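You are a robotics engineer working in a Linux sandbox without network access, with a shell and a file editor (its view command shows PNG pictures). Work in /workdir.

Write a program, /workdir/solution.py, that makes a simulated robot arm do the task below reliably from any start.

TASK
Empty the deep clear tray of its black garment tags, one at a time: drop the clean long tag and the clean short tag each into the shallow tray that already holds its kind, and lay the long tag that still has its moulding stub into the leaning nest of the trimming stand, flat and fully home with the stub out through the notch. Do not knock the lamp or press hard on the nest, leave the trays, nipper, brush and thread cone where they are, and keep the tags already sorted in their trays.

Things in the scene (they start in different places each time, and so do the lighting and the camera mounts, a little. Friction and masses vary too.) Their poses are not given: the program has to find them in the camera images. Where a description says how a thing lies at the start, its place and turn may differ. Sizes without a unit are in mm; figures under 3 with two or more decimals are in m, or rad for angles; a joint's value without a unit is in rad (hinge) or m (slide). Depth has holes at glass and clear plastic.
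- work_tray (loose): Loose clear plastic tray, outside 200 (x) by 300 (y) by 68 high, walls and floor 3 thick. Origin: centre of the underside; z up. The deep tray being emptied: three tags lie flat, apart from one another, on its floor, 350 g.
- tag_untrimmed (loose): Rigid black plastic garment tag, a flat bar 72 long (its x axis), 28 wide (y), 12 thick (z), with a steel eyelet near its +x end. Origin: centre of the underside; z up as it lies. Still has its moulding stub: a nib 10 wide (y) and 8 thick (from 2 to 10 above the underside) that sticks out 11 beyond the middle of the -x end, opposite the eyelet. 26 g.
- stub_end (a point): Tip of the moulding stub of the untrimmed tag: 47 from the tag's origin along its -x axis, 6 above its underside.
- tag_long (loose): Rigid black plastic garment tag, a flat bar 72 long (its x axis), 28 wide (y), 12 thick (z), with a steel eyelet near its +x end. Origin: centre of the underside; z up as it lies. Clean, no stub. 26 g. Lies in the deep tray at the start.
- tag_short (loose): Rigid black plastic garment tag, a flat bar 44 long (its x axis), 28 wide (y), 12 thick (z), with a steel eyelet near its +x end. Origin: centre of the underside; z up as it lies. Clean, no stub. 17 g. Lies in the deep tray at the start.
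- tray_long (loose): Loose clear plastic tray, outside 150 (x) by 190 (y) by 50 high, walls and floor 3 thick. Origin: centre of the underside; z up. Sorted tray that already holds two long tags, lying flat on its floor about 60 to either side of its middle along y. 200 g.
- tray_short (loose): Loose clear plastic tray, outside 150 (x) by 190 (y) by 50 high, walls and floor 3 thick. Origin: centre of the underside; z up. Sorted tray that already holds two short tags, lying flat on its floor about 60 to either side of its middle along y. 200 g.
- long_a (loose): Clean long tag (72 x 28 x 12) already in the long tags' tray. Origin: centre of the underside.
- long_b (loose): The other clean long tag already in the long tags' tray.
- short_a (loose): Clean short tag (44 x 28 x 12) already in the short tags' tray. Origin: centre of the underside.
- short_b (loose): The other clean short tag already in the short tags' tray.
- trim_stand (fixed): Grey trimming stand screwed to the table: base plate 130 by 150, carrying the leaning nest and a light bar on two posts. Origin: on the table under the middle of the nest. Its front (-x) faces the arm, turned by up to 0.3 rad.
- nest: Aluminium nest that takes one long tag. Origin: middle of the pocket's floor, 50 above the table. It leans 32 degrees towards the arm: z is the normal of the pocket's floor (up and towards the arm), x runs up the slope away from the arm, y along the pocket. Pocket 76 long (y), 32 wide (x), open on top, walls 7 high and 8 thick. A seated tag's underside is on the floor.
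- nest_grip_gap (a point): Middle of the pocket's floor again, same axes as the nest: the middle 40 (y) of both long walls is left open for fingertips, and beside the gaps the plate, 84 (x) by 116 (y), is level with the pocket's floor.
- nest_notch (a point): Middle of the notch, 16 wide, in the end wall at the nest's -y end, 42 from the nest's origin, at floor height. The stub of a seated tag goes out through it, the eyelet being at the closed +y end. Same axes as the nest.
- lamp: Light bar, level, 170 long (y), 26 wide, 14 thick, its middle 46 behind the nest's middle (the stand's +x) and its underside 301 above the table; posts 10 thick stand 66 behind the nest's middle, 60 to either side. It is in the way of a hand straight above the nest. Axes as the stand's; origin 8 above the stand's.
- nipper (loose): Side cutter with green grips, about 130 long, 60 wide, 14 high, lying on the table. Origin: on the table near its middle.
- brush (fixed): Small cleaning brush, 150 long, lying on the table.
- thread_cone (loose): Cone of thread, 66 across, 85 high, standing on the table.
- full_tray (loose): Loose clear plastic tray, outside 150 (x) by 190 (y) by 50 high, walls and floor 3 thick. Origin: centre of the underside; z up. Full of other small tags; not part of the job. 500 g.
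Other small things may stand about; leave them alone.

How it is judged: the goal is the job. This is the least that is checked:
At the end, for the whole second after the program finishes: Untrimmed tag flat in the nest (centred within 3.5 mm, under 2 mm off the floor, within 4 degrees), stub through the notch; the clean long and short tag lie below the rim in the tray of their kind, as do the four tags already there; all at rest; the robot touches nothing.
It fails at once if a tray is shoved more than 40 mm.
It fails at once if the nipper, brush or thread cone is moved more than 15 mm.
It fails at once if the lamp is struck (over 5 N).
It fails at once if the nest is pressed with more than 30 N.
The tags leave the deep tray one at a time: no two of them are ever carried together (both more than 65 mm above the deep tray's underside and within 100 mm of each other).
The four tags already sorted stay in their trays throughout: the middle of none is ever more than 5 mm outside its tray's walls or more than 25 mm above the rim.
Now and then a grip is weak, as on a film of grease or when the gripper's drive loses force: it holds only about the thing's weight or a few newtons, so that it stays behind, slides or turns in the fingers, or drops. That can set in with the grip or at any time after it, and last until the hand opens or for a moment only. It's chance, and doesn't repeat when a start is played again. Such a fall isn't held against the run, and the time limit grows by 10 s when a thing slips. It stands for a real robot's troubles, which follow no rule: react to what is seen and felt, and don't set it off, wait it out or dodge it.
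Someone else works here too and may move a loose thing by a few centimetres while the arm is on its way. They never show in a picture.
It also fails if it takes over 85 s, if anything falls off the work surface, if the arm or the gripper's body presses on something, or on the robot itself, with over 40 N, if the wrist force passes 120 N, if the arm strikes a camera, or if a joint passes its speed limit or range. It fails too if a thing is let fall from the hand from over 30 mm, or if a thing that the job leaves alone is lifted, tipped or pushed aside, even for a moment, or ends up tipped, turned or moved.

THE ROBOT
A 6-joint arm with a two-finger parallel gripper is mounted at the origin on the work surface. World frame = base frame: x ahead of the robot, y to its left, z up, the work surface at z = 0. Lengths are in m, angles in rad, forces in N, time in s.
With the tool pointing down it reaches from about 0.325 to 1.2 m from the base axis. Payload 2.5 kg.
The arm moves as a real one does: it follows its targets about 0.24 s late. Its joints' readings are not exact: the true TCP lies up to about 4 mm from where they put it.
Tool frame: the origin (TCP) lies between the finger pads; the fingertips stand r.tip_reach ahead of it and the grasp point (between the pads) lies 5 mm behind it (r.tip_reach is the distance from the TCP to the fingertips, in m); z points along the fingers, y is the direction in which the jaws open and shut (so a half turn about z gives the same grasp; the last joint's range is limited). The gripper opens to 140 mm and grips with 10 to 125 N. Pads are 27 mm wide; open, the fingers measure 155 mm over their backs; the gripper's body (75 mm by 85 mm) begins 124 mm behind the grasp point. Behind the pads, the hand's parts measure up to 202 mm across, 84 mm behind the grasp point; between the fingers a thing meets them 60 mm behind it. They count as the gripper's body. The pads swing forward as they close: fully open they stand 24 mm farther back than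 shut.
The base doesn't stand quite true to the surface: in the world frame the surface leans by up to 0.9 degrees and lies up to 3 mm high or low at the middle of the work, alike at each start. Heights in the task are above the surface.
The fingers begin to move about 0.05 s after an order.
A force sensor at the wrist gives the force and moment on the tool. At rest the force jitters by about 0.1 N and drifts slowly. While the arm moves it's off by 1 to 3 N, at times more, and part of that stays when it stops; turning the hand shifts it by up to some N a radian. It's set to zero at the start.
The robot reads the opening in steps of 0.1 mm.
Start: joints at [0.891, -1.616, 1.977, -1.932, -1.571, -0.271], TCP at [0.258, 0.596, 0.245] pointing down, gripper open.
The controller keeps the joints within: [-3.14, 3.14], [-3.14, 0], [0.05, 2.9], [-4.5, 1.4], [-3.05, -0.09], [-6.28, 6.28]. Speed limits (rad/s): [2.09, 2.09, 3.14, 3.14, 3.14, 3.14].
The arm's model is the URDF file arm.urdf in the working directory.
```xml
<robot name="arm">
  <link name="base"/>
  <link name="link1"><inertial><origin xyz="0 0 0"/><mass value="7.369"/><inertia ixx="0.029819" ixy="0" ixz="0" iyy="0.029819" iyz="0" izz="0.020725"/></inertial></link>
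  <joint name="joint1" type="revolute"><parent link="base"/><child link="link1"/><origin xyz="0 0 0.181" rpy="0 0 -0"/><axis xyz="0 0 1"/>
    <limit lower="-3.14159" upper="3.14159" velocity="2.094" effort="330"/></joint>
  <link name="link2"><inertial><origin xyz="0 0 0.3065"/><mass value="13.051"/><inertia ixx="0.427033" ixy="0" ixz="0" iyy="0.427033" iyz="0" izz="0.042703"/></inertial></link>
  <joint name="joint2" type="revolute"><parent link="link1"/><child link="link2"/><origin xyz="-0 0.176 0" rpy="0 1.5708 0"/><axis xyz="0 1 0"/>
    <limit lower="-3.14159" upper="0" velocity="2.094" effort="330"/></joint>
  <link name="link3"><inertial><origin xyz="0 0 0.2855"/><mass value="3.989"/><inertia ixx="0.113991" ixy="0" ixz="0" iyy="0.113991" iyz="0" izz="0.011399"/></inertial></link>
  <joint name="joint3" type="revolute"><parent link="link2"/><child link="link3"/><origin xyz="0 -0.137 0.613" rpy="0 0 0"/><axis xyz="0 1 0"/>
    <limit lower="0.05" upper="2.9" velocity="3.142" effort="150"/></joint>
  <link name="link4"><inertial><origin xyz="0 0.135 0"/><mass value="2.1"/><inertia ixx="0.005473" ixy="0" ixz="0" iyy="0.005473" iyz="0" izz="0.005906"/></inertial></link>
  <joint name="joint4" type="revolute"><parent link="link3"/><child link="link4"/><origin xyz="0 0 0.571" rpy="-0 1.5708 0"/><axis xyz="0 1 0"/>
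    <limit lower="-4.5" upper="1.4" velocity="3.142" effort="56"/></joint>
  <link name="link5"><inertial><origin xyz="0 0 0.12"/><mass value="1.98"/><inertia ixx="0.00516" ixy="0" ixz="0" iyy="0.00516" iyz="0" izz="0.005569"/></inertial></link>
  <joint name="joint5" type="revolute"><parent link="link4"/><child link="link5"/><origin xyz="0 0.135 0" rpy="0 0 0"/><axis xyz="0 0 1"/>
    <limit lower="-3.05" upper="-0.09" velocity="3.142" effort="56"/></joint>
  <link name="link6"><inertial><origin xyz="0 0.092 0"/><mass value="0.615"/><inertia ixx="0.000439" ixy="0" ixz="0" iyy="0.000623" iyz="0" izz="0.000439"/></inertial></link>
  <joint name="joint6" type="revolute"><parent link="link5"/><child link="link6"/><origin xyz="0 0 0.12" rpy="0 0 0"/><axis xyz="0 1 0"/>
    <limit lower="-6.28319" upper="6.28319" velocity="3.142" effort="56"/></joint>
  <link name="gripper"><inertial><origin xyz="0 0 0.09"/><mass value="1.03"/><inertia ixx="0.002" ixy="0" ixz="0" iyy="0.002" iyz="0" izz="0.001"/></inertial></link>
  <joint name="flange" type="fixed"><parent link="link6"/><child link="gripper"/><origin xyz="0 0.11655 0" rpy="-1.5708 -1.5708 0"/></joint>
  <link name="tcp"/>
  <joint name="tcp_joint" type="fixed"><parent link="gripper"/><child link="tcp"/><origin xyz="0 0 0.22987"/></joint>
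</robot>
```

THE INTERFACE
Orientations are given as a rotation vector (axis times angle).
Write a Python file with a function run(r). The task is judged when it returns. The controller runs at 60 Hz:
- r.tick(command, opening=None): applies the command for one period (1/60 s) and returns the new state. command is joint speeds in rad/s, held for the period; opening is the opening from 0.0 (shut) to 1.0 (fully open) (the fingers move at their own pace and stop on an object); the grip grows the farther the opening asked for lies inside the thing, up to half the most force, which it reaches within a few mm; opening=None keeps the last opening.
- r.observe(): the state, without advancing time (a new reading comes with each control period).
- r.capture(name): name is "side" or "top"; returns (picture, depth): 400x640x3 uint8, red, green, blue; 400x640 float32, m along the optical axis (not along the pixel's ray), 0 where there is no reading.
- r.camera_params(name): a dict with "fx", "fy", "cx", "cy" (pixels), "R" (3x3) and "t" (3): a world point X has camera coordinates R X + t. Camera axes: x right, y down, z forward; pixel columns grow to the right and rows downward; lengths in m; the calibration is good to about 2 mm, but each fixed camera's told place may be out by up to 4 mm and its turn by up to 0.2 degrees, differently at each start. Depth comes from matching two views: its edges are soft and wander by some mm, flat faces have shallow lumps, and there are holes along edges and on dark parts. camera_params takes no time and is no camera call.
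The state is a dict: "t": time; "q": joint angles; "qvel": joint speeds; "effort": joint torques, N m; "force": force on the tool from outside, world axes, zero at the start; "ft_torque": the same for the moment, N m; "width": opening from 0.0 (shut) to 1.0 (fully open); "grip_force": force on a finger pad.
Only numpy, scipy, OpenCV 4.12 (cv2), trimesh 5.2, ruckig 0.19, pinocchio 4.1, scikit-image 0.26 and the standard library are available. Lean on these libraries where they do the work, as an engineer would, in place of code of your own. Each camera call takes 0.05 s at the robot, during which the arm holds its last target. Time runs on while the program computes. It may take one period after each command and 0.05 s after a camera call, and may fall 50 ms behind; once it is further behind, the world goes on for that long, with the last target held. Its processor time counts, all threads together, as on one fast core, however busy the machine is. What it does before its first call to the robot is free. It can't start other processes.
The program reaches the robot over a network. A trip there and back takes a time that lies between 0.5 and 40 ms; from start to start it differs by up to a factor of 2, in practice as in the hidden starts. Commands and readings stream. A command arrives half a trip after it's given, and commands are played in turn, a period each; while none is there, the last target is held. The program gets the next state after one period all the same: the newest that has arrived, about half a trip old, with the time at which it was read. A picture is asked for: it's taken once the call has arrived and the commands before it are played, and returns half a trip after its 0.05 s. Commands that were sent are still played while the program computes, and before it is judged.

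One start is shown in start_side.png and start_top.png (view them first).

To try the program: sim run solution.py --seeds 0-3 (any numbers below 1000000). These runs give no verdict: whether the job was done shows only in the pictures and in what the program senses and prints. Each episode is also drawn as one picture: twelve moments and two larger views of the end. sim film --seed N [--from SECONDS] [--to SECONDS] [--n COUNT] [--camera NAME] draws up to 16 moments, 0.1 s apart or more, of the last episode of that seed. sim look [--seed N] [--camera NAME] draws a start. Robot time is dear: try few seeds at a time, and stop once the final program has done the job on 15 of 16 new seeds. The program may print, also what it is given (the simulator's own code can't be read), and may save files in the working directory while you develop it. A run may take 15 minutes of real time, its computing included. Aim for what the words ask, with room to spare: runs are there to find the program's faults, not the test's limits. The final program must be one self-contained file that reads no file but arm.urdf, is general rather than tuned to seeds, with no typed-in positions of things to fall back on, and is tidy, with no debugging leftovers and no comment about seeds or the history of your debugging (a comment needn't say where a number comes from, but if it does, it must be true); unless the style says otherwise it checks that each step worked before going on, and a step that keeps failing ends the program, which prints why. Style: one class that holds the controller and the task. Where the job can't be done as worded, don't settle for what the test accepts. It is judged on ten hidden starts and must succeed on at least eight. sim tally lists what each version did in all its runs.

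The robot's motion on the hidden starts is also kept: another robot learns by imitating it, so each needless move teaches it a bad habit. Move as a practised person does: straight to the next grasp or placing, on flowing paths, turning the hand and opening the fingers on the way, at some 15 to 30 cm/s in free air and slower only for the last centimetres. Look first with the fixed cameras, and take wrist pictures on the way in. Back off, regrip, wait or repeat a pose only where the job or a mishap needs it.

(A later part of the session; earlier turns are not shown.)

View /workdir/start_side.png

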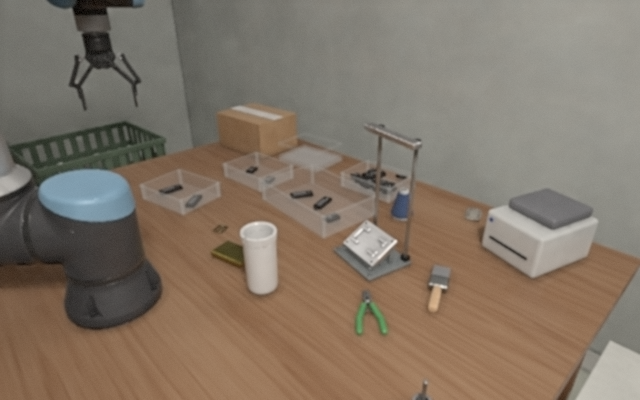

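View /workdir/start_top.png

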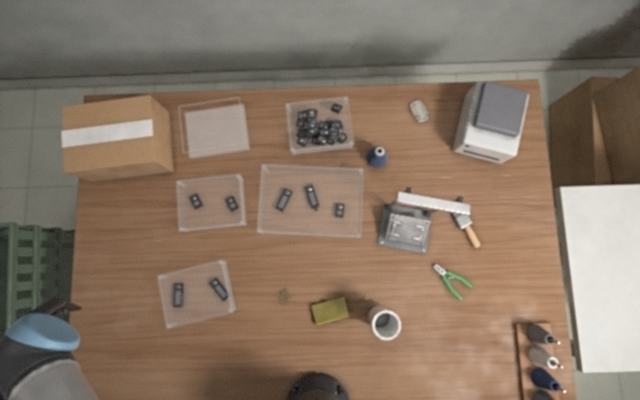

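```bash
cd /workdir; cat > solution.py <<'E'
"""Empty the deep tray: sort the two clean tags and seat the untrimmed one in the nest.

Poses are 4x4 matrices in the table's frame (z is the height above the surface), in metres.
The cameras place things to some millimetres only, so the tray's floor and the walls of the
nest's pocket are found by touch. A mishap that calls for a new look and a new grasp raises
InterruptedError; one that ends the job raises RuntimeError.
"""
from collections import deque
from itertools import combinations, product
from types import SimpleNamespace

import cv2
import numpy as np
import pinocchio as pin
from scipy import linalg, ndimage, optimize
from scipy.spatial.distance import cdist

DT = 1 / 60
JOINT_SPEED = 0.85 * np.array([2.09, 2.09, 3.14, 3.14, 3.14, 3.14])
SERVO = (0.206, 0.010)      # a, b: a joint q follows its target u as u = q + a q' + b q''
SPEED, ACCELERATION, TURN_SPEED, JAW_SPEED = 0.26, 0.7, 1.2, 0.11
TRIES = 5

FULL_OPENING, PAD_WIDTH, PAD_THICKNESS = 0.140, 0.027, 0.0075
TIP_HEIGHT = 0.0035         # of the fingertips over the underside of a held tag
GRASP_PLAY, RELEASE_PLAY = 0.022, 0.008     # how much wider than the tag the jaws stand
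TAG_LENGTH = {"short": 0.044, "long": 0.072, "untrimmed": 0.072}
TAG_WIDTH, TAG_HEIGHT, STUB_LENGTH = 0.028, 0.012, 0.011
DEEP_TRAY, SHALLOW_TRAY, TRAY_WALL = (0.200, 0.300, 0.068), (0.150, 0.190, 0.050), 0.003
POCKET_WALL, POCKET_PLAY = 0.007, 0.002
NEST_HEIGHT, NEST_LEAN, NEST_PLATE = 0.050, np.radians(32), (0.084, 0.116)
LAMP_BEHIND, LAMP_TOP, LAMP_SIZE = 0.046, 0.315, (0.026, 0.170)
ENTRY_ROLL, ENTRY_PITCH = np.radians(18), np.radians(15)
LEADING_CORNER = np.array([TAG_LENGTH["untrimmed"] / 2, -TAG_WIDTH / 2, 0])     # in the tag's frame
SEATED_CORNER = np.array([TAG_WIDTH / 2, TAG_LENGTH["untrimmed"] / 2, 0])       # in the nest's frame


def shift(x=0.0, y=0.0, z=0.0):
    pose = np.eye(4)
    pose[:3, 3] = x, y, z
    return pose


def turn(x=0.0, y=0.0, z=0.0):
    """The pose that turns by a rotation vector."""
    pose = np.eye(4)
    pose[:3, :3] = pin.exp3(np.array([x, y, z], float))
    return pose


def planar(x, y, yaw, z=0.0):
    return shift(x, y, z) @ turn(z=yaw)


def apply(pose, points):
    return points @ pose[:3, :3].T + pose[:3, 3]


def local(pose, points):
    return (points - pose[:3, 3]) @ pose[:3, :3]


def yaw_of(pose):
    return np.arctan2(pose[1, 0], pose[0, 0])


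def wrap(angle, period=2 * np.pi):
    return (angle + period / 2) % period - period / 2


def rectangle(length, width, count, z=0.0, inset=0.0):
    """Points along a centred rectangle: count of them on each side, one side after the other."""
    corners = np.array([[-1, -1, 1], [1, -1, 1], [1, 1, 1], [-1, 1, 1]]) * [length / 2, width / 2, z]
    steps = np.linspace(inset, 1 - inset, count)[:, None]
    return np.vstack([a + steps * (b - a) for a, b in zip(corners, np.roll(corners, -1, 0))])


def box_distance(points, low, high):
    return np.linalg.norm(np.maximum(np.maximum(np.subtract(low, points), points - high), 0), axis=-1)


def line_distance(points, start, end):
    share = np.clip((points - start) @ (end - start) / max(np.sum((end - start) ** 2), 1e-12), 0, 1)
    return np.linalg.norm(points - start - share[:, None] * (end - start), axis=1)


def hand_pose(coords):
    """The hand's pose from its coordinates: x, y, z, lean about x and y, yaw."""
    return shift(*coords[:3]) @ turn(coords[3], coords[4]) @ turn(z=coords[5]) @ turn(x=np.pi)


def hand_coords(pose, near_yaw):
    back = -pose[:3, 2]
    lean = np.array([-back[1], back[0]]) / np.sinc(np.arccos(min(back[2], 1.0)) / np.pi)
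    return np.r_[pose[:3, 3], lean, near_yaw + wrap(yaw_of(turn(*-lean) @ pose) - near_yaw)]


def straight(way):
    """The change of the hand's coordinates for a move without a turn."""
    return np.r_[way, 0, 0, 0]


def pad_setback(opening):
    """How much farther back the pads stand than when shut: an arc that gives 24 mm at full opening."""
    return 0.1 * (1 - np.sqrt(1 - (opening / 0.2 - 0.049) ** 2))


def outline(tag):
    return apply(tag.pose, rectangle(TAG_LENGTH[tag.kind], TAG_WIDTH, 9, TAG_HEIGHT))


def walls(tray, levels):
    """Points in the middle of a tray's walls, at some heights up to the rim."""
    length, width, height = tray.size
    return apply(tray.pose, np.vstack([rectangle(length - TRAY_WALL, width - TRAY_WALL, 36, z)
                                       for z in np.linspace(height, 0.01, levels)]))


def inside(tray, pose):
    return bool(np.all(abs(local(tray.pose, pose[:3, 3])[:2]) < np.array(tray.size[:2]) / 2))


class TagSorter:
    def __init__(self, robot):
        self.model = pin.buildModelFromUrdf("arm.urdf")
        self.data = self.model.createData()
        self.tcp = self.model.getFrameId("tcp")
        a, b = SERVO
        self.servo_step = linalg.expm(DT * np.array([[0, 1, 0], [-1 / b, -a / b, 1 / b], [0, 0, 0]]))[:2]
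        self.robot = robot
        self.state = robot.observe()
        self.target = self.planned_q = self.state["q"].copy()
        self.servo = np.array([self.target, np.zeros(6)])
        self.wrenches = deque(maxlen=10)
        self.clock = self.last_jolt = 0.0
        self.halt(np.zeros(6))
        self.opening = self.wanted_opening = FULL_OPENING
        self.holding = self.floor_felt = False

    # ------------------------------------------------------------------ the job

    def run(self):
        self.survey()
        clean = sorted((self.todo["long"], self.todo["short"]),
                       key=lambda tag: np.linalg.norm(tag.pose[:3, 3] - self.goal()[:3]))
        for tag in clean + [self.todo["untrimmed"]]:
            self.deliver(tag)
        for tag in clean:
            self.search(tag, tag.pose[:3, 3])
            if not self.is_sorted(tag):
                self.deliver(tag)
                self.search(tag, tag.pose[:3, 3])
            if not self.is_sorted(tag):
                raise RuntimeError(f"the {tag.kind} tag does not stay in its tray")
        print(f"Done after {self.state['t']:.1f} s: both clean tags are seen in their trays, the third in the nest.")

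    def deliver(self, tag):
        """Bring a tag to its place; after a mishap, find it and begin again."""
        for _ in range(TRIES):
            try:
                self.pick(tag)
                if tag.kind != "untrimmed":
                    self.put_in_tray(tag, self.trays[tag.kind])
                    return
                if not (self.grasp.true and self.put_in_nest()):
                    self.put_in_tray(tag, self.trays["deep"])
                    raise InterruptedError("laid back in the deep tray for a better grasp")
                if self.is_seated():
                    tag.pose = self.nest @ turn(z=np.pi / 2)
                    return
                place = self.nest[:3, 3]
                print(f"{self.state['t']:.1f} s, {tag.kind} tag: not seated in the nest")
            except InterruptedError as mishap:
                place = self.measured()[:3] * [1, 1, 0]
                print(f"{self.state['t']:.1f} s, {tag.kind} tag: {mishap}")
            self.search(tag, place)
            if self.is_sorted(tag):
                return
        raise RuntimeError(f"the {tag.kind} tag is not in its place after {TRIES} tries")

    def pick(self, tag):
        def aim():
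            self.grasp = self.plan_grasp(tag)
            self.wanted_opening = self.grasp.opening
            return tag.pose @ self.grasp.grip

        goal = self.approach(aim, [tag] if tag.island else [])
        on_nest = self.over_nest(tag.pose[:3, 3])
        slow_part = DEEP_TRAY[2] if self.grasp.room < 0.006 else 0.012
        floor_error = 0.0
        if self.floor_felt or not tag.flat:
            self.descend(goal, slow_part, 0.006 if on_nest else 0.025)
            blocked = self.goal()[2] - goal[2, 3] > 0.005
        else:
            self.descend(goal @ shift(z=0.014), slow_part + 0.013, 0.012)
            floor_error = self.goal()[2] - goal[2, 3] + TIP_HEIGHT + pad_setback(self.opening)
            blocked = abs(floor_error) > 0.008
        if blocked:
            raise InterruptedError("the fingers did not get down beside it")
        if floor_error:
            self.follow(self.stroke(self.to(shift(z=floor_error) @ goal)) - 0.12)
        self.close(0.012 if on_nest else JAW_SPEED)
        if floor_error:
            self.table = self.table @ shift(z=floor_error)
            self.rest[2] -= floor_error
            self.floor_felt = True
        self.grasp.true &= abs(self.width() - TAG_WIDTH + 0.002) < 0.004
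        tag.as_surveyed = False

    def close(self, speed):
        """Shut the jaws on a tag, giving way sideways if it cannot be pushed to their middle."""
        jaws = hand_pose(self.goal())[:3, 1]
        unloaded = np.mean(self.wrenches, 0)[:3] if speed < JAW_SPEED else None
        while self.opening > max(self.width() - 0.012, 0) and self.state["grip_force"] < 50:
            self.wanted_opening = max(self.opening - speed * DT, 0)
            self.step()
            if unloaded is not None:
                self.rest[:3] += 0.0006 * DT * jaws * ((self.state["force"] - unloaded) @ jaws)
        self.wanted_opening = 0.0
        self.follow(self.clock + 0.04)
        if self.width() < 0.005:
            raise InterruptedError("the fingers closed on nothing")
        self.holding = True

    def release(self):
        self.opening = self.width() - 0.002
        self.wanted_opening = self.width() + RELEASE_PLAY + (0.004 if self.state["grip_force"] > 30 else 0)
        self.holding = False
        self.follow(self.clock + 0.18)

    def put_in_tray(self, tag, tray):
        def aim():
            return self.free_spot(tag, tray) @ self.grasp.grip

        for _ in range(TRIES):
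            goal = self.approach(aim, self.tags_in(tray, tag))
            self.descend(shift(z=0.002) @ goal, 0.006 if tag.flat else 0.03, 0.025 if tag.flat else 0.018)
            if self.goal()[2] - goal[2, 3] < (0.02 if tag.flat else 0.035):
                self.release()
                tag.pose = goal @ np.linalg.inv(self.grasp.grip)
                return
            self.refresh(self.look_at(tray.pose[:3, 3], 0.1), tag)
        raise RuntimeError(f"something is in the way in the tray meant for the {tag.kind} tag")

    def put_in_nest(self):
        """Enter the pocket corner first, slide home and lay the tag flat. False if it is still in the hand."""
        up = self.nest[:3, 2]
        entries = [SEATED_CORNER - [0.005, 0.011, 0], SEATED_CORNER - [0.011, 0.021, 0]]
        self.follow(self.travel(self.cornered(entries[0]), up))
        for entry in entries:
            felt = self.descend(self.cornered(entry - [0, 0, 0.006]), 0.018, 0.016)
            home = self.feel_corner() if felt else None
            if home is not None and self.lay_flat(home):
                self.release()
                return True
            self.follow(self.stroke(straight(up * 0.025)) - 0.1)
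            if not felt:
                break
            self.follow(self.stroke(self.to(self.cornered(entries[-1] + [0, 0, 0.025]))) - 0.1)
        return False

    def feel_corner(self):
        """From the pocket's floor, slide to the end wall and then the upper wall; where the corner belongs."""
        across, along, up = self.nest[:3, :3].T
        home = self.corner()
        dip = POCKET_WALL - 0.002       # of the sliding corner, below the top of the walls
        for axis, back_off, way, speed, tilt in ((1, up * 0.002, along * 0.03, 0.025, ENTRY_PITCH),
                                                 (0, along * -0.0015, across * 0.02, 0.02, ENTRY_ROLL)):
            self.follow(self.stroke(straight(back_off)) - 0.1)
            if not self.follow(self.stroke(straight(way), speed, ramp=0.15), way):
                return None
            home[axis] = self.corner()[axis] + dip * np.tan(tilt) - POCKET_PLAY
        return home

    def lay_flat(self, home):
        """Level the tag just above the floor and set it down; False if it comes to rest on a wall."""
        down = -self.nest[:3, 2]
        hover = np.r_[home[:2], max(home[2], -0.002) + 0.004]
        self.follow(self.stroke(self.to(self.cornered(hover, 0, np.radians(3))), ramp=0.4) - 0.5)
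        if not self.follow(self.end_time() - 0.15, down):
            self.stroke(self.to(self.cornered(hover, 0, 0)), ramp=0.3)
            way = down * (hover[2] - min(home[2], 0) + 0.002)
            self.follow(self.stroke(straight(way), 0.0045, ramp=0.15), down)
        middle = local(self.nest, (hand_pose(self.goal()) @ np.linalg.inv(self.grasp.grip))[:3, 3])
        return middle[2] < home[2] + 0.0048

    def cornered(self, corner, roll=ENTRY_ROLL, pitch=ENTRY_PITCH):
        """The hand's pose that holds the tag's leading corner lowest, at a point of the nest's frame."""
        return (self.nest @ shift(*corner) @ turn(x=-pitch) @ turn(y=roll) @ turn(z=np.pi / 2)
                @ shift(*-LEADING_CORNER) @ self.grasp.grip)

    def corner(self):
        """Where the held tag's leading corner is, in the nest's frame."""
        return local(self.nest, apply(hand_pose(self.goal()) @ np.linalg.inv(self.grasp.grip), LEADING_CORNER))

    def is_sorted(self, tag):
        return tag.kind in self.trays and inside(self.trays[tag.kind], tag.pose) and tag.pose[2, 3] < 0.025

    def tags_in(self, tray, without=None):
        return [tag for tag in self.tags if tag is not without and inside(tray, tag.pose)]

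    def over_nest(self, point):
        x, y, z = local(self.nest, point)
        return abs(x) < NEST_PLATE[0] / 2 + 0.005 and abs(y) < NEST_PLATE[1] / 2 + 0.005 and z > -0.008

    # ------------------------------------------------------------------ choosing grasps and places

    def plan_grasp(self, tag):
        """The plainest grasp that has room: across the middle, or else off centre, tilted or by the ends."""
        length = TAG_LENGTH[tag.kind]
        stub = STUB_LENGTH if tag.kind == "untrimmed" else 0.0
        fixed = self.clutter[local(tag.pose, self.clutter)[:, 2] > (0.03 if self.over_nest(tag.pose[:3, 3]) else 0.005)]
        points = np.vstack([fixed, *(walls(tray, 4) for tray in self.trays.values()),
                            *(outline(other) for other in self.tags if other is not tag)])
        points = points[np.linalg.norm(points[:, :2] - tag.pose[:2, 3], axis=1) < 0.16]
        holds = [(0, 0, 0, TAG_WIDTH), *((side * (length / 2 - 0.012), 0, 0, TAG_WIDTH) for side in (1, -1)),
                 *((-stub / 2, aside, np.pi / 2, length + stub) for aside in ((0,) if stub else (0, 0.008, -0.008)))]
        best = None
        for tilt, (x, y, yaw, span), play in product((0, 0.35, -0.35, 0.6, -0.6), holds, (GRASP_PLAY, 0.014)):
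            plain = tilt == x == yaw == 0
            hold = planar(x, y, yaw, TIP_HEIGHT + PAD_WIDTH / 2 * abs(np.sin(tilt)) * 0.6)
            if not (plain and stub) and abs(wrap(yaw_of(tag.pose @ hold) - self.goal()[5])) > np.pi / 2:
                hold = hold @ turn(z=np.pi)
            grip = hold @ turn(y=tilt) @ shift(z=self.robot.tip_reach - pad_setback(span)) @ turn(x=np.pi)
            room = min(self.hand_room(local(tag.pose @ grip, points), span + play),
                       self.lamp_room(hand_coords(tag.pose @ grip, self.goal()[5])))
            merit = min(room, 0.009) - 0.004 * abs(tilt) - 0.001 * (not plain) - 0.1 * (GRASP_PLAY - play)
            if best is None or merit > best.merit:
                best = SimpleNamespace(grip=grip, span=span, opening=span + play, room=room, merit=merit,
                                       true=plain and tag.flat)
            if room > 0.009:
                break
        if best.room < 0.002:
            raise RuntimeError(f"there is no room for the fingers at the {tag.kind} tag")
        return best

    def hand_room(self, points, opening):
        """The least distance of points in the tool's frame from the pads, the links and the body."""
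        points = np.c_[abs(points[:, :2]), points[:, 2] - self.robot.tip_reach + pad_setback(opening)]
        parts = (((0, 0, -0.065), (PAD_WIDTH / 2, opening / 2 + PAD_THICKNESS, 0)),
                 ((0, 0, -0.14), (0.02, 0.375 * opening + 0.05, -0.065)),
                 ((0, 0, -0.3), (0.045, 0.045, -0.14)))
        return min(box_distance(points, *part).min(initial=1.0) for part in parts)

    def free_spot(self, tag, tray):
        """The pose on a tray's floor, near its middle, that leaves room around the tag and the fingers."""
        points = np.vstack([walls(tray, 1), *map(outline, self.tags_in(tray, tag))]) * [1, 1, 0]
        body = np.array([TAG_LENGTH[tag.kind] / 2, TAG_WIDTH / 2, 1])
        pads = np.array([PAD_WIDTH / 2, (self.grasp.span + RELEASE_PLAY) / 2 + PAD_THICKNESS, 1])
        hold = planar(*self.grasp.grip[:2, 3], yaw_of(self.grasp.grip))
        flip = np.pi * round(wrap(yaw_of(tag.pose) - yaw_of(tray.pose)) / np.pi)

        def spot(x, y, yaw):
            return tray.pose @ planar(x, y, yaw + flip, TRAY_WALL)

        def merit(place):
            pose = spot(*place)
            room = min(box_distance(local(pose, points), -body, body).min(),
                       box_distance(local(pose @ hold, points), -pads, pads).min())
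            return min(room, 0.015) - 0.1 * np.hypot(*place[:2]) - 0.003 * abs(place[2])

        across = np.linspace(-0.012, 0.012, 5) * (8 if tray.size == DEEP_TRAY else 1)
        return spot(*max(product(np.linspace(-0.024, 0.024, 5), across, (0, -0.3, 0.3)), key=merit))

    def spheres(self, q):
        """Centres and radii of spheres that wrap the arm and the hand."""
        hand = np.linalg.solve(self.table, self.forward(q))
        elbow, wrist_1, wrist_2, wrist_3 = (local(self.table, self.data.oMi[joint].translation) for joint in range(3, 7))
        arm = np.vstack([np.linspace(elbow, wrist_1, 12), np.linspace(wrist_1, wrist_2, 3), np.linspace(wrist_2, wrist_3, 3)])
        behind, aside, radii = np.array([(0, 0, 0.03), (0.035, 0, 0.035), (0.08, 0.04, 0.035), (0.08, -0.04, 0.035),
                                         (0.12, 0.035, 0.035), (0.12, -0.035, 0.035), (0.16, 0, 0.05), (0.2, 0, 0.05),
                                         (0.24, 0, 0.05), (0.28, 0, 0.05), (0.31, 0, 0.055)]).T
        return np.vstack([arm, apply(hand, np.c_[0 * aside, aside, -behind])]), np.r_[np.full(len(arm), 0.072), radii]

    def lamp_room(self, coords):
        centres, radii = self.spheres(self.inverse(coords, self.planned_q, 6))
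        return (cdist(centres, self.lamp).min(1) - radii).min()

    def hidden(self, camera, points, q):
        """Whether the robot stands between a camera and any of some points."""
        centres, radii = self.spheres(q)
        return any((line_distance(centres, self.cameras[camera].origin, point) < radii).any() for point in points)

    # ------------------------------------------------------------------ seeing: the first look

    def survey(self):
        """Find the table, the stand, the trays and the tags before moving."""
        picture, depth = self.top_view()
        side_picture, side_depth = self.robot.capture("side")
        self.side_detail = self.detail(side_picture)
        self.cameras = {"top": self.calibrate("top", depth), "side": self.calibrate("side", side_depth)}
        plane = np.mean([camera.plane for camera in self.cameras.values()], 0)
        self.table = shift(z=plane[2]) @ turn(plane[1], -plane[0])
        self.halt(self.measured())
        self.find_stand(picture, depth)
        self.find_trays(depth)
        self.ground = np.nan_to_num(self.heights(depth))
        self.ground[self.footprints(self.tags, depth.shape)] = 0.0
        standing = ndimage.binary_opening((self.ground > 0.006) & ~self.covered(depth, 0.2), np.ones((2, 2)))
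        self.clutter = self.points(np.nonzero(standing), depth)[::2]

    def top_view(self):
        """The top camera's picture and depth, averaged over three shots."""
        pictures, depths = map(np.array, zip(*(self.robot.capture("top") for _ in range(3))))
        return pictures.mean(0, np.float32), depths.sum(0) / np.maximum((depths > 0).sum(0), 1).astype(np.float32)

    def calibrate(self, name, depth):
        """A camera's geometry in the frame of the table's surface as that camera sees it."""
        p = self.robot.camera_params(name)
        rows, columns = np.indices(depth.shape)
        rays = np.dstack([(columns - p["cx"]) / p["fx"], (rows - p["cy"]) / p["fy"], np.ones(depth.shape)]) @ p["R"]
        origin = -p["R"].T @ p["t"]
        x, y, z = (origin + rays[::3, ::3] * depth[::3, ::3, None]).reshape(-1, 3).T
        design = np.c_[x, y, np.ones(len(x))]
        flat = near = (abs(z) < 0.03) & (np.hypot(x, y) < 0.9) & (x > 0.2)
        for tolerance in (0.01, 0.006, 0.004, 0.004, 0.004):
            plane = np.linalg.lstsq(design[flat], z[flat], rcond=None)[0]
            flat = near & (abs(design @ plane - z) < tolerance)
        table = shift(z=plane[2]) @ turn(plane[1], -plane[0])
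        lens = np.array([[p["fx"], 0, p["cx"]], [0, p["fy"], p["cy"]], [0, 0, 1]])
        return SimpleNamespace(plane=plane, origin=local(table, origin), rays=(rays @ table[:3, :3]).astype(np.float32),
                               matrix=lens @ np.c_[p["R"], p["t"]] @ table)

    def find_stand(self, picture, depth):
        """Find the light bar by its height, then fit its edges and the base plate's to the picture."""
        labels, _ = ndimage.label(abs(self.heights(depth) - LAMP_TOP) < 0.014)
        for label in np.flatnonzero(np.bincount(labels.ravel())[1:] > 200) + 1:
            points = self.on_plane(labels == label, shift(z=LAMP_TOP))[:, :2]
            axes = np.linalg.eigh(np.cov(points.T))[1]
            width, length = np.ptp(np.percentile(points @ axes, [1, 99], axis=0), axis=0)
            if abs(length - LAMP_SIZE[1]) < 0.025 and width < 0.06:
                break
        else:
            raise RuntimeError("the trimming stand is not in sight")
        back = axes[:, 0] * np.sign(axes[0, 0])
        guess = np.r_[np.median(points, 0) - LAMP_BEHIND * back, np.arctan2(back[1], back[0])]
        bar = rectangle(*LAMP_SIZE, 20, LAMP_TOP, 0.1) + [LAMP_BEHIND, 0, 0]
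        base_left_and_front = rectangle(0.130, 0.150, 20, 0.006, 0.1)[40:] + [0.010, 0, 0]
        edges = np.vstack([bar, base_left_and_front]).reshape(-1, 20, 3)
        smooth = cv2.GaussianBlur(np.sqrt(picture), (0, 0), 0.7)
        slopes = [cv2.Sobel(smooth, cv2.CV_32F, *order) for order in ((1, 0), (0, 1))]
        scale = np.array([0.003, 0.003, 0.03])

        def misfit(step):
            rows, columns = self.pixels("top", apply(planar(*guess + step * scale), edges)).astype(np.float32)
            course = np.c_[columns[:, -1] - columns[:, 0], rows[:, -1] - rows[:, 0]]
            course /= np.linalg.norm(course, axis=1, keepdims=True)
            by_column, by_row = (cv2.remap(slope, columns, rows, cv2.INTER_LINEAR).mean(1) for slope in slopes)
            return -np.sqrt(np.linalg.norm(by_column * course[:, 1:] - by_row * course[:, :1], axis=1)).sum()

        start = min(map(np.array, product(range(-2, 3), range(-3, 4), (-1, 0, 1))), key=misfit)
        simplex = start + np.vstack([np.zeros(3), 0.5 * np.eye(3)])
        best = optimize.minimize(misfit, start, method="Nelder-Mead",
                                 options=dict(initial_simplex=simplex, xatol=0.02, fatol=0.01))
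        self.stand = planar(*guess + best.x * scale)
        self.nest = self.stand @ shift(z=NEST_HEIGHT) @ turn(y=-NEST_LEAN)
        bar = [rectangle(*LAMP_SIZE, 12, z) + [LAMP_BEHIND, 0, 0] for z in (LAMP_TOP - 0.014, LAMP_TOP)]
        posts = [rectangle(0.01, 0.01, 2, z) + [0.066, y, 0] for y in (-0.06, 0.06) for z in np.linspace(0, 0.325, 14)]
        self.lamp = apply(self.stand, np.vstack(bar + posts))

    def find_trays(self, depth):
        """The deep tray lies around two long tags and a short one, a sorted tray around two of a kind."""
        field, blobs = self.hole_field(depth), self.islands(depth)
        shorts, longs = ([blob for blob in blobs if blob.short == short] for short in (True, False))
        self.trays, self.tags = {}, []

        def settle(name, size, groups, spread, reach):
            fits = []
            for group in groups:
                points = np.array([blob.pose[:2, 3] for blob in group])
                if cdist(points, points).max() < spread:
                    line = np.linalg.eigh(np.cov(points.T))[1][:, 1]
                    guess = planar(*points.mean(0), wrap(np.arctan2(line[1], line[0]) - np.pi / 2, np.pi))
                    tray = SimpleNamespace(size=size, pose=guess)
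                    misfit = self.fit_tray(tray, field, reach)
                    if misfit < 1.3 and all(inside(tray, blob.pose) for blob in group):
                        fits.append((misfit, tray, group))
            if not fits:
                raise RuntimeError(f"the {name} tray and its tags are not in sight")
            _, self.trays[name], group = min(fits, key=lambda fit: fit[0])
            return group

        trios = [(*pair, short) for pair in combinations(longs, 2) for short in shorts]
        *pair, short = settle("deep", DEEP_TRAY, trios, 0.27, 0.05)
        pair.sort(key=lambda blob: blob.length + blob.taper)
        found = list(zip(("long", "untrimmed", "short"), (*pair, short)))
        for kind, alike in (("long", longs), ("short", shorts)):
            outside = [blob for blob in alike if not inside(self.trays["deep"], blob.pose)]
            found += [(kind, blob) for blob in settle(kind, SHALLOW_TRAY, combinations(outside, 2), 0.17, 0.035)]
        for kind, blob in found:
            self.tags.append(SimpleNamespace(kind=kind))
            self.locate(self.tags[-1], blob)
            self.tags[-1].as_surveyed = True
        self.todo = {tag.kind: tag for tag in self.tags[:3]}

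    def hole_field(self, depth):
        """Signed distance in pixels from the outline of the holes that clear trays leave in the depth."""
        holes = cv2.morphologyEx((depth == 0).astype(np.uint8), cv2.MORPH_OPEN, np.ones((3, 3), np.uint8))
        _, labels, stats, _ = cv2.connectedComponentsWithStats(1 - holes, connectivity=4)
        holes[(stats[:, cv2.CC_STAT_AREA] < 900)[labels]] = 1
        field = cv2.distanceTransform(1 - holes, cv2.DIST_L2, 3) - cv2.distanceTransform(holes, cv2.DIST_L2, 3)
        return np.where(self.covered(depth, 0.2), np.nan, field)

    def fit_tray(self, tray, field, reach):
        """Move a tray's pose so that its outline fits the hole field; returns the misfit in pixels."""
        rim = rectangle(*tray.size[:2], 6, inset=0.08) @ [1, 1j, 0]
        best, reach = np.r_[tray.pose[:2, 3], yaw_of(tray.pose)], np.array([reach, reach, 0.5])
        for count, cap in ((9, 8), (5, 4), (5, 2), (5, 2)):
            trials = best + reach * np.array(list(product(np.linspace(-1, 1, count), repeat=3)))
            rings = (trials[:, :2] @ [1, 1j])[:, None] + np.exp(1j * trials[:, 2:]) * rim
            foot, top = (ndimage.map_coordinates(
                field, self.pixels("top", np.dstack([rings.real, rings.imag, np.full(rings.shape, z)])),
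                order=1, mode="nearest") for z in (0, tray.size[2]))
            misfit = np.nan_to_num(np.minimum(abs(np.maximum(foot, top)), cap), nan=cap / 2).mean(1)
            best, reach = trials[misfit.argmin()], reach * 2 / (count - 1)
        tray.pose = planar(*best)
        return misfit.min()

    # ------------------------------------------------------------------ seeing: tags

    def blobs(self, mask, depth):
        """Measure the tag-sized patches of a mask in the top camera's picture."""
        count, labels, stats, _ = cv2.connectedComponentsWithStats(mask.astype(np.uint8), connectivity=4)
        for label in range(1, count):
            column, row, columns, rows, area = stats[label]
            if not 40 < area < 450:
                continue
            patch, corner = labels[row:row + rows, column:column + columns] == label, [[row], [column]]
            surface = self.points(tuple(np.argwhere(patch).T + corner), depth)
            frame = self.nest if self.over_nest(np.median(surface, 0)) else np.eye(4)
            low, top, high = np.percentile(local(frame, surface)[:, 2], [20, 50, 80])
            where = tuple(np.argwhere(ndimage.binary_fill_holes(patch)).T + corner)
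            points = local(frame, self.on_plane(where, frame @ shift(z=top - TAG_HEIGHT / 2)))[:, :2]
            variance, axes = np.linalg.eigh(np.cov(points.T))
            width, length = np.sqrt(12 * variance)
            across, along = ((points - points.mean(0)) @ axes).T
            taper = np.subtract(*(abs(across[a > a.max() - 0.0055]).mean() for a in (along, -along)))
            axis = axes[:, 1] * (1 if taper > 0 else -1)
            pose = frame @ planar(*points.mean(0), np.arctan2(axis[1], axis[0]), max(top - TAG_HEIGHT, 0))
            yield SimpleNamespace(pose=pose, width=width, length=length, taper=abs(taper), short=length < 0.056,
                                  level=high - low < 0.007 and top < TAG_HEIGHT + 0.008)

    def islands(self, depth):
        """The tags that lie flat in trays: clear plastic gives no depth, so each is an island of readings."""
        return [blob for blob in self.blobs(depth > 0, depth)
                if blob.level and 0.016 < blob.width < 0.036 and 0.036 < blob.length < 0.083]

    def locate(self, tag, blob):
        """Take a tag's pose from its patch, whose x axis points away from the narrower end."""
        stub = tag.kind == "untrimmed"
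        tag.pose = blob.pose @ shift(0.0021 * stub)     # the stub draws the patch's centroid this far towards it
        in_tray = any(inside(tray, tag.pose) for tray in self.trays.values())
        whole = abs(blob.width - TAG_WIDTH) < 0.006 and abs(blob.length - TAG_LENGTH[tag.kind] - 0.004 * stub) < 0.007
        tag.flat = blob.level and whole and not self.over_nest(tag.pose[:3, 3]) and (blob.taper > 0.0015 or not stub)
        tag.island = in_tray and tag.flat
        if tag.island:
            tag.pose[2, 3] = TRAY_WALL
        tag.as_surveyed = False

    def refresh(self, depth, without=None):
        """Follow the tags and trays that someone has moved; returns the tags seen and the tags moved."""
        blobs = self.islands(depth)
        tags = [tag for tag in self.tags if tag is not without]
        before = [(tray, self.tags_in(tray, without)) for tray in self.trays.values()]
        gaps = np.array([[np.linalg.norm(tag.pose[:2, 3] - blob.pose[:2, 3]) + (blob.short != (tag.kind == "short"))
                          for blob in blobs] for tag in tags]).reshape(len(tags), len(blobs))
        seen, moved = set(), set()
        for i, j in zip(*optimize.linear_sum_assignment(np.minimum(gaps, 0.07))):
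            tag, blob = tags[i], blobs[j]
            whole = blob.width > TAG_WIDTH - 0.003 and blob.length > TAG_LENGTH[tag.kind] - 0.003
            if gaps[i, j] < 0.07 and whole:
                seen.add(id(tag))
                if gaps[i, j] > 0.006 or abs(wrap(yaw_of(tag.pose) - yaw_of(blob.pose), np.pi)) > 0.15:
                    self.locate(tag, blob)
                    moved.add(id(tag))
        for tray, contents in before:
            if moved & set(map(id, contents)):
                old = tray.pose
                self.fit_tray(tray, self.hole_field(depth), 0.05)
                for tag in contents:
                    if id(tag) not in seen and np.linalg.norm(tray.pose[:2, 3] - old[:2, 3]) > 0.006:
                        tag.pose, tag.as_surveyed = tray.pose @ np.linalg.solve(old, tag.pose), False
                        moved.add(id(tag))
        return seen, moved

    def watch(self, tags, last_chance):
        """Glance at tags on the way, from above or else from the side; returns whether they have moved."""
        wanted = set(map(id, tags))
        held = self.carried if self.holding else None
        middles = [tag.pose[:3, 3] for tag in tags]
        if not self.hidden("top", [point for tag in tags for point in outline(tag)[::9]], self.servo[0]):
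            seen, moved = self.refresh(self.robot.capture("top")[1], held)
            if wanted & (seen | moved):
                return bool(wanted & moved)
        elif not last_chance or self.look_the_same(tags):
            return False
        place = np.mean(middles, 0)
        if self.holding:
            self.refresh(self.look_at(place, 0.1), held)
        else:
            self.search(tags[0], place)
        return True

    def look_the_same(self, tags):
        """Whether the side camera still shows these tags as at the first look, as far as it can tell."""
        tags = [tag for tag in tags if tag.as_surveyed and not self.hidden("side", outline(tag)[::9], self.servo[0])]
        if not tags:
            return True
        detail = self.detail(self.robot.capture("side")[0])
        for tag in tags:
            pixels = self.pixels("side", np.vstack([outline(tag), outline(tag) - [0, 0, TAG_HEIGHT]])).astype(int)
            window = tuple(slice(max(low - 1, 0), high + 3) for low, high in zip(pixels.min(1), pixels.max(1)))
            if np.corrcoef(detail[window].ravel(), self.side_detail[window].ravel())[0, 1] < 0.72:
                return False
        return True

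    def search(self, tag, place):
        """Find a tag near a place: it is the fitting patch that is new since the first look and no other tag."""
        for radius in (0.06, 0.14):
            depth = self.look_at(place, radius)
            self.refresh(depth, tag)
            others = self.footprints([other for other in self.tags if other is not tag], depth.shape)
            new = (self.heights(depth) - self.ground > 0.006) & ~self.covered(depth, 0.11) & ~others
            new &= ndimage.binary_dilation(ndimage.binary_opening(new, np.ones((3, 3))), iterations=2)

            def doubt(blob):
                return (np.linalg.norm(blob.pose[:2, 3] - place[:2]) / 0.1
                        + (abs(blob.length - TAG_LENGTH[tag.kind]) + abs(blob.width - TAG_WIDTH)) / 0.015)

            blob = min(self.blobs(new, depth), key=doubt, default=None)
            if blob is not None and doubt(blob) < (2.5 if radius < 0.1 else 5.0):
                self.locate(tag, blob)
                return
        raise RuntimeError(f"the {tag.kind} tag is lost from sight")

    def is_seated(self):
        """Whether the pocket has risen by a tag's thickness, evenly along and across it."""
        depth = self.look_at(self.nest[:3, 3], 0.035)
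        rises = []
        for x, y in product((-0.005, 0.005), (-0.021, -0.007, 0.007, 0.021)):
            cell = np.array(list(product(np.linspace(-0.003, 0.003, 3), np.linspace(-0.006, 0.006, 5), [TAG_HEIGHT])))
            where = tuple(self.pixels("top", apply(self.nest, cell + [x, y, 0])).round().astype(int))
            top = self.cameras["top"]
            slant = top.rays[where] @ self.nest[:3, 2] / top.rays[where][:, 2]
            rises.append(np.nanmedian((self.heights(depth)[where] - self.ground[where]) * slant))
        rises = np.reshape(rises, (2, 4))
        return bool(np.all(abs(np.r_[rises.mean(0), rises.mean(1)] - TAG_HEIGHT) < 0.003))

    def look_at(self, place, radius):
        """The top camera's depth, after the least move that clears its view of a place."""
        ring = place + radius * np.array([[0, 0, 0], *([np.cos(a), np.sin(a), 0] for a in np.arange(8) * np.pi / 4)])
        if self.hidden("top", ring, self.inverse(self.goal(), self.planned_q, 4)):
            raised = self.raised(self.goal(), self.cruise_height(self.goal(), self.goal()))
            for distance, angle in product(np.arange(0, 0.45, 0.03), np.radians([180, 90, -90, 135, -135, 45, -45, 0])):
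                coords = raised + straight([distance * np.cos(angle), distance * np.sin(angle), 0])
                q = self.inverse(coords, self.planned_q, 6)
                if (np.hypot(*coords[:2]) > 0.36 and q[2] < 2.6 and not self.hidden("top", ring, q)
                        and self.lamp_room(coords) > 0.025):
                    self.travel(hand_pose(coords))
                    break
        self.follow(self.end_time())
        return self.top_view()[1]

    # ------------------------------------------------------------------ seeing: pixels

    def pixels(self, camera, points):
        """Rows and columns, stacked on the first axis, at which a camera sees points."""
        u, v, w = np.moveaxis(apply(self.cameras[camera].matrix, points), -1, 0)
        return np.array([v / w, u / w])

    def points(self, where, depth):
        top = self.cameras["top"]
        return top.origin + top.rays[where] * depth[where][:, None]

    def heights(self, depth):
        top = self.cameras["top"]
        return np.where(depth > 0, float(top.origin[2]) + top.rays[..., 2] * depth, np.nan)

    def on_plane(self, where, plane):
        """Where the top camera's rays through some pixels meet the xy plane of a pose."""
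        top = self.cameras["top"]
        rays = top.rays[where]
        return top.origin + rays * ((plane[:3, 3] - top.origin) @ plane[:3, 2] / (rays @ plane[:3, 2]))[:, None]

    def covered(self, depth, height):
        """The pixels on or next to anything above a height, such as the arm."""
        return cv2.dilate((self.heights(depth) > height).astype(np.uint8), np.ones((7, 7), np.uint8)) > 0

    def footprints(self, tags, shape):
        """The top camera's pixels that show some tags, with a margin."""
        mask = np.zeros(shape, np.uint8)
        for tag in tags:
            stub = STUB_LENGTH if tag.kind == "untrimmed" else 0.0
            rim = rectangle(TAG_LENGTH[tag.kind] + stub + 0.006, TAG_WIDTH + 0.006, 2, TAG_HEIGHT / 2) - [stub / 2, 0, 0]
            cv2.fillConvexPoly(mask, self.pixels("top", apply(tag.pose, rim))[::-1].T.round().astype(np.int32, "C"), 1)
        return mask > 0

    @staticmethod
    def detail(picture):
        """A picture's tag-sized contrasts, without noise and broad shading."""
        red = np.log(picture[..., 0].astype(np.float32) + 8)
        return cv2.GaussianBlur(red, (0, 0), 0.7) - cv2.GaussianBlur(red, (0, 0), 4)

    # ------------------------------------------------------------------ moving

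    def approach(self, aim, watched):
        """Travel until it is time to start down to the goal that aim() gives, aiming anew if the watched tags move."""
        goal = aim()
        arrival = self.travel(goal)
        for lead in (0.7, 0.0):
            if watched and (lead == 0 or arrival - lead > self.clock + 0.4):
                self.follow(arrival - lead)
                if self.watch(watched, lead == 0):
                    goal = aim()
                    arrival = max(arrival, self.travel(goal))
        self.follow(arrival)
        while self.opening != self.wanted_opening and abs(self.opening - self.wanted_opening) > 0.03:
            self.step()
        return goal

    def cruise_height(self, start, end):
        """The TCP's height that passes over the trays and whatever else stands along a line."""
        near = line_distance(self.clutter[:, :2], start[:2], end[:2]) < 0.07
        beside_stand = np.any(abs(local(self.stand, self.clutter[near])[:, :2]) > 0.11, axis=1)
        return self.clutter[near][beside_stand, 2].max(initial=DEEP_TRAY[2]) + 0.028 + self.robot.tip_reach

    @staticmethod
    def raised(coords, height, back=None):
        """The coordinates drawn back, by default along the fingers, up to a height."""
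        back = -hand_pose(coords)[:3, 2] if back is None else back
        return coords + straight(back * max(height - coords[2], 0) / back[2])

    def travel(self, goal, back=None):
        """Plan the way up, across and over a goal, clear of the lamp; returns the time at which to start down."""
        start = self.goal()
        end = hand_coords(goal, start[5])
        height = self.cruise_height(start, end)
        lifted, over = self.raised(start, height), self.raised(end, height, back)
        time = self.stroke(lifted - start) - 0.5 if lifted[2] > start[2] + 0.002 else self.clock
        room = min(0.03, self.lamp_room(lifted) - 0.003, self.lamp_room(over) - 0.003)
        for bulge in np.arange(0, 0.25, 0.04):
            via = (lifted + over) / 2 - straight(self.stand[:3, 0] * bulge)
            path = np.vstack([np.linspace(lifted, via, 6)[1:], np.linspace(via, over, 6)[1:-1]])
            if all(self.lamp_room(coords) > room for coords in path):
                break
        else:
            raise RuntimeError("there is no way past the lamp")
        for stop in [via, over] if bulge else [over]:
            time = self.stroke(stop - self.goal(), start=max(time, self.clock)) - 0.45
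        return time

    def descend(self, goal, slow_part, creep):
        """Go down to a goal, the last part slowly; stops and returns True at a touch."""
        way = self.to(goal)
        share = min((slow_part + 0.25 * creep) / np.linalg.norm(way[:3]), 1.0)
        arrival = self.stroke(way * (1 - share))
        self.stroke(way * share, creep, max(arrival - 0.3, self.clock), ramp=0.12)
        return self.follow(self.end_time(), way[:3])

    def stroke(self, way, speed=SPEED, start=None, ramp=None):
        """Add a smooth straight move to the plan; moves that overlap in time blend. Returns its end time."""
        span = max(np.linalg.norm(way[:3]) / speed, np.linalg.norm(way[3:]) / TURN_SPEED)
        ramp = ramp or np.clip(np.sqrt(span * speed / ACCELERATION), 0.12, 0.45)
        span = max(span, ramp)
        start = self.clock if start is None else start
        self.plan = np.vstack([self.plan, np.r_[start, ramp, way / span], np.r_[start + span, ramp, -way / span]])
        return start + span + ramp

    def planned(self, time):
        """The hand's coordinates at a time. Each row of the plan is a start, a ramp time and a change of velocity."""
        ramp = self.plan[:, 1]
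        phase = np.maximum((time - self.plan[:, 0]) / ramp, 0)
        return self.rest + (ramp * np.where(phase < 1, phase ** 3 - phase ** 4 / 2, phase - 0.5)) @ self.plan[:, 2:]

    def end_time(self):
        return self.plan[:, :2].sum(1).max(initial=self.clock)

    def goal(self):
        """The coordinates at which the plan ends."""
        return self.planned(self.end_time())

    def to(self, pose):
        """The way from the plan's end to a pose."""
        goal = self.goal()
        return hand_coords(pose, goal[5]) - goal

    def halt(self, coords):
        self.rest, self.plan = coords, np.empty((0, 8))

    def brake(self):
        """Drop the rest of the plan and come smoothly to rest."""
        here = self.planned(self.clock)
        velocity = (self.planned(self.clock + DT) - here) / DT
        self.halt(here)
        self.plan = np.array([np.r_[self.clock - 1e-6, 1e-6, velocity], np.r_[self.clock, 0.25, -velocity]])
        self.follow(self.end_time())

    def follow(self, until, feel=None):
        """Play the plan up to a time. With a direction to feel in, stop at a touch and return True."""
        while self.clock < until:
            self.step()
            if self.holding and self.width() < 0.003:
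                self.holding = False
                self.brake()
                raise InterruptedError("it slipped out of the fingers")
            if feel is not None and self.touched(feel / np.linalg.norm(feel)):
                self.halt(self.measured() - straight(feel / np.linalg.norm(feel) * 0.0002))
                self.last_jolt = self.clock
                return True
        return False

    def touched(self, direction):
        """Whether the wrist has just felt a push against a direction; the calmer the arm, the finer the test."""
        history = np.array(self.wrenches)
        change = history[-1] - history[:-3].mean(0)
        if self.clock - self.last_jolt < 0.4:
            return -change[:3] @ direction > 3.5 + 20 * abs(self.servo[1]).max()
        return -change[:3] @ direction > 1.6 or np.linalg.norm(change[3:]) > 0.14

    # ------------------------------------------------------------------ the controller

    def forward(self, q):
        pin.framesForwardKinematics(self.model, self.data, q)
        return self.data.oMf[self.tcp].homogeneous

    def inverse(self, coords, q, rounds=2):
        pose = self.table @ hand_pose(coords)
        for _ in range(rounds):
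            error = pin.log6(pin.SE3(np.linalg.solve(self.forward(q), pose))).vector
            change = np.linalg.solve(pin.computeFrameJacobian(self.model, self.data, q, self.tcp), error)
            q = q + change / max(1.0, abs(change).max() / 0.7)
        return q

    def measured(self):
        return hand_coords(np.linalg.solve(self.table, self.forward(self.state["q"])), self.planned(self.clock)[5])

    def width(self):
        return self.state["width"] * FULL_OPENING

    def advance_servo(self):
        self.servo = self.servo_step @ np.vstack([self.servo, self.target])
        self.clock += DT

    def step(self):
        """One control period: lead the target so that a model of the lagging servo stays on the plan."""
        if abs(self.servo[1]).max() > 0.02:     # the arm went on while a picture was taken
            for _ in range(min(round((self.robot.observe()["t"] - self.state["t"]) / DT), 8)):
                self.advance_servo()
        before, now, after = (self.inverse(self.planned(self.clock + k * DT), self.planned_q) for k in (-1, 0, 1))
        self.planned_q = after
        q, speed = self.servo
        planned_speed = (after - before) / (2 * DT)
        fast = abs(planned_speed).max() > 0.1
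        if fast:
            self.last_jolt = self.clock
        bandwidth = 10.0 if fast else 24.0
        acceleration = ((after - 2 * now + before) / DT ** 2
                        + 2 * bandwidth * (planned_speed - speed) + bandwidth ** 2 * (now - q))
        wanted = q + (speed + acceleration * DT / 2) * (SERVO[0] + DT / 2) + acceleration * SERVO[1]
        command = (wanted - self.target) / DT
        command /= max(1.0, np.max(abs(command) / JOINT_SPEED))
        self.target = self.target + command * DT
        self.opening += np.clip(self.wanted_opening - self.opening, -JAW_SPEED * DT, JAW_SPEED * DT)
        self.state = self.robot.tick(command, self.opening / FULL_OPENING)
        self.wrenches.append(np.r_[self.state["force"], self.state["ft_torque"]])
        self.advance_servo()


def run(r):
    try:
        TagSorter(r).run()
    except RuntimeError as reason:
        print("Stopped:", reason)
E
python3 - <<'E'
s=open('/workdir/solution.py').read()
def rep(a,b):
    global s
    assert a in s,a
    s=s.replace(a,b)
# the held tag itself serves as the "holding" flag
rep("self.holding = self.floor_felt = False","self.held, self.floor_felt = None, False")
rep("        self.holding = True\n","")
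rep("        self.grasp.true &= abs","        self.held = tag\n        self.grasp.true &= abs")
rep("self.holding = False","self.held = None")
rep("        held = self.carried if self.holding else None\n","")
rep("[1], held)","[1], self.held)")
rep("""        if self.holding:
            self.refresh(self.look_at(place, 0.1), held)""","""        if self.held:
            self.refresh(self.look_at(place, 0.1), self.held)""")
rep("if self.holding and","if self.held and")
rep("while self.opening != self.wanted_opening and abs(self.opening - self.wanted_opening) > 0.03:","while self.wanted_opening - self.opening > 0.03:")
open('/workdir/solution.py','w').write(s)
E
cat > hook.txt <<'E'

class Dev(TagSorter):
    def p(s,*a): print('  [%.1f]'%s.state['t'],*a)
    def plan_grasp(s,tag):
        g=super().plan_grasp(tag)
        if not g.true or g.room<.012: s.p('grasp',tag.kind,g.true,'room %.0f span %.0f'%(g.room*1e3,g.span*1e3),g.grip[:3,3]*1e3,'flat',tag.flat)
        return g
    def feel_corner(s):
        h=super().feel_corner(); s.p('home',None if h is None else (h-SEATED_CORNER)*1e3); s.h=h; return h
    def lay_flat(s,h):
        r=super().lay_flat(h); L=s.robot.log[-420:]; s.p('flat',r,'%.1f'%((s.corner()[2]-h[2])*1e3),'grip %.0f'%s.state['grip_force']); return r
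    def watch(s,tags,l):
        r=super().watch(tags,l)
        if r: s.p('MOVED',tags[0].kind,l)
        return r
    def locate(s,tag,b):
        old=getattr(tag,'pose',None); super().locate(tag,b)
        if old is not None and (np.linalg.norm(old[:3,3]-tag.pose[:3,3])>.009 or not tag.flat): s.p('locate',tag.kind,(tag.pose[:3,3]-old[:3,3])*1e3,'yaw %.2f'%wrap(yaw_of(tag.pose)-yaw_of(old),np.pi),'flat',tag.flat,np.array([b.length,b.width,b.taper])*1e3)
    def run(s):
        try: super().run()
        finally:
            L=s.robot.log
            if L:
                near=[np.linalg.norm(l['force']) for l in L if np.linalg.norm(l['ref'][:3]-s.nest[:3,3])<.06]
                s.p('nestF %.0f'%max(near,default=0))
E
python3 off.py 2>&1 | cut -c1-70; ./dr.sh 1,3,6,7 | grep -v "KEY\|drawn\|printed"
```

```text
0 0.2743544339999999 [ 0.5312 -0.3373] 0.24058171789865182 [('long', n
Traceback (most recent call last):
  File "/workdir/off.py", line 15, in <module>
    for P in [apply(t.pose,sides(*t.size[:2],12).reshape(-1,3)+[0,0,t.
                           ^^^^^
NameError: name 'sides' is not defined
seed 1: ran (31.26 s, 0.23 s of it while the program computed)
  peaks (forces smoothed over 0.04 s; joint_speed as a share of its limit): {'wrist_N': 31.91, 'joint_speed': 0.29}
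      [0.0] grasp short False room 9 span 44 [ 0.    0.   16.03] flat True
      [7.9] grasp long False room 8 span 72 [ 0.    0.   12.54] flat True
    17.8 s, untrimmed tag: the fingers did not get down beside it
    20.4 s, untrimmed tag: the fingers did not get down beside it
    23.1 s, untrimmed tag: the fingers did not get down beside it
    25.7 s, untrimmed tag: the fingers did not get down beside it
    28.4 s, untrimmed tag: the fingers did not get down beside it
      [29.6] nestF 0
    Stopped: the untrimmed tag is not in its place after 5 tries
seed 3: ran (48.03 s, 0.19 s of it while the program computed)
  peaks (forces smoothed over 0.04 s; joint_speed as a share of its limit): {'wrist_N': 104.95, 'joint_speed': 0.86}
      [7.7] grasp short False room 14 span 44 [ 0.    0.   16.03] flat True
      [14.0] grasp untrimmed False room 9 span 83 [-5.5   0.   10.56] flat True
    17.6 s, untrimmed tag: it slipped out of the fingers
      [18.4] locate untrimmed [ 7.68 -5.7   0.33] yaw 0.17 flat False [61.11 26.3   3.21]
      [18.4] grasp untrimmed False room 8 span 83 [-5.5   0.   10.56] flat False
    23.9 s, untrimmed tag: laid back in the deep tray for a better grasp
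      [31.7] home [-64.16 -82.84  16.68]
      [39.0] flat True -18.7 grip 71
    39.2 s, untrimmed tag: not seated in the nest
      [40.3] locate untrimmed [ 133.74 -383.59   -1.03] yaw -0.31 flat False [79.77 29.7   2.33]
      [40.3] grasp untrimmed False room 9 span 28 [24.    0.   17.09] flat False
    42.8 s, untrimmed tag: the fingers closed on nothing
      [43.7] locate untrimmed [  5.07 -14.01  -1.97] yaw -0.10 flat True [76.93 28.86  4.07]
      [43.7] grasp untrimmed True room 9 span 28 [ 0.    0.   17.09] flat True
    45.4 s, untrimmed tag: the fingers did not get down beside it
      [46.4] locate untrimmed [10.88  1.06  0.  ] yaw 0.18 flat True [76.83 29.13  4.26]
      [46.4] nestF 121
    Stopped: the untrimmed tag is not in its place after 5 tries
seed 6: stopped at 38.92 s: the force at the wrist passed 120 N (38.92 s, 0.1 s of it while the program computed)
  peaks (forces smoothed over 0.04 s; joint_speed as a share of its limit): {'wrist_N': 120.05, 'joint_speed': 0.85}
    6.0 s, short tag: it slipped out of the fingers
      [11.9] grasp long False room 8 span 72 [ 0.    0.   12.54] flat True
      [18.4] grasp untrimmed False room 9 span 83 [-5.5   0.   10.56] flat True
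    22.1 s, untrimmed tag: it slipped out of the fingers
      [23.0] locate untrimmed [ 4.54 -7.29 -0.37] yaw 0.02 flat False [58.41 27.24  3.17]
      [23.0] grasp untrimmed False room 12 span 28 [24.    0.   17.09] flat False
    28.6 s, untrimmed tag: laid back in the deep tray for a better grasp
      [29.9] locate untrimmed [-12.55   1.19   0.  ] yaw -0.19 flat True [78.05 27.57  4.26]
      [38.2] home [-56.72 -78.8   19.06]
      [38.9] nestF 128
seed 7: ran (35.73 s, 0.17 s of it while the program computed)
  peaks (forces smoothed over 0.04 s; joint_speed as a share of its limit): {'wrist_N': 19.62, 'joint_speed': 0.52}
      [8.0] grasp long False room 11 span 72 [ 0.    0.   12.54] flat True
      [14.2] grasp untrimmed False room 9 span 83 [-5.5   0.   10.56] flat True
    18.8 s, untrimmed tag: laid back in the deep tray for a better grasp
    23.8 s, untrimmed tag: it slipped out of the fingers
      [31.3] home [ 1.81 -0.81 -0.52]
      [33.0] flat True 0.1 grip 62
    Done after 33.8 s: both clean tags are seen in their trays, the third in the nest.
      [33.8] nestF 12
4 run
```

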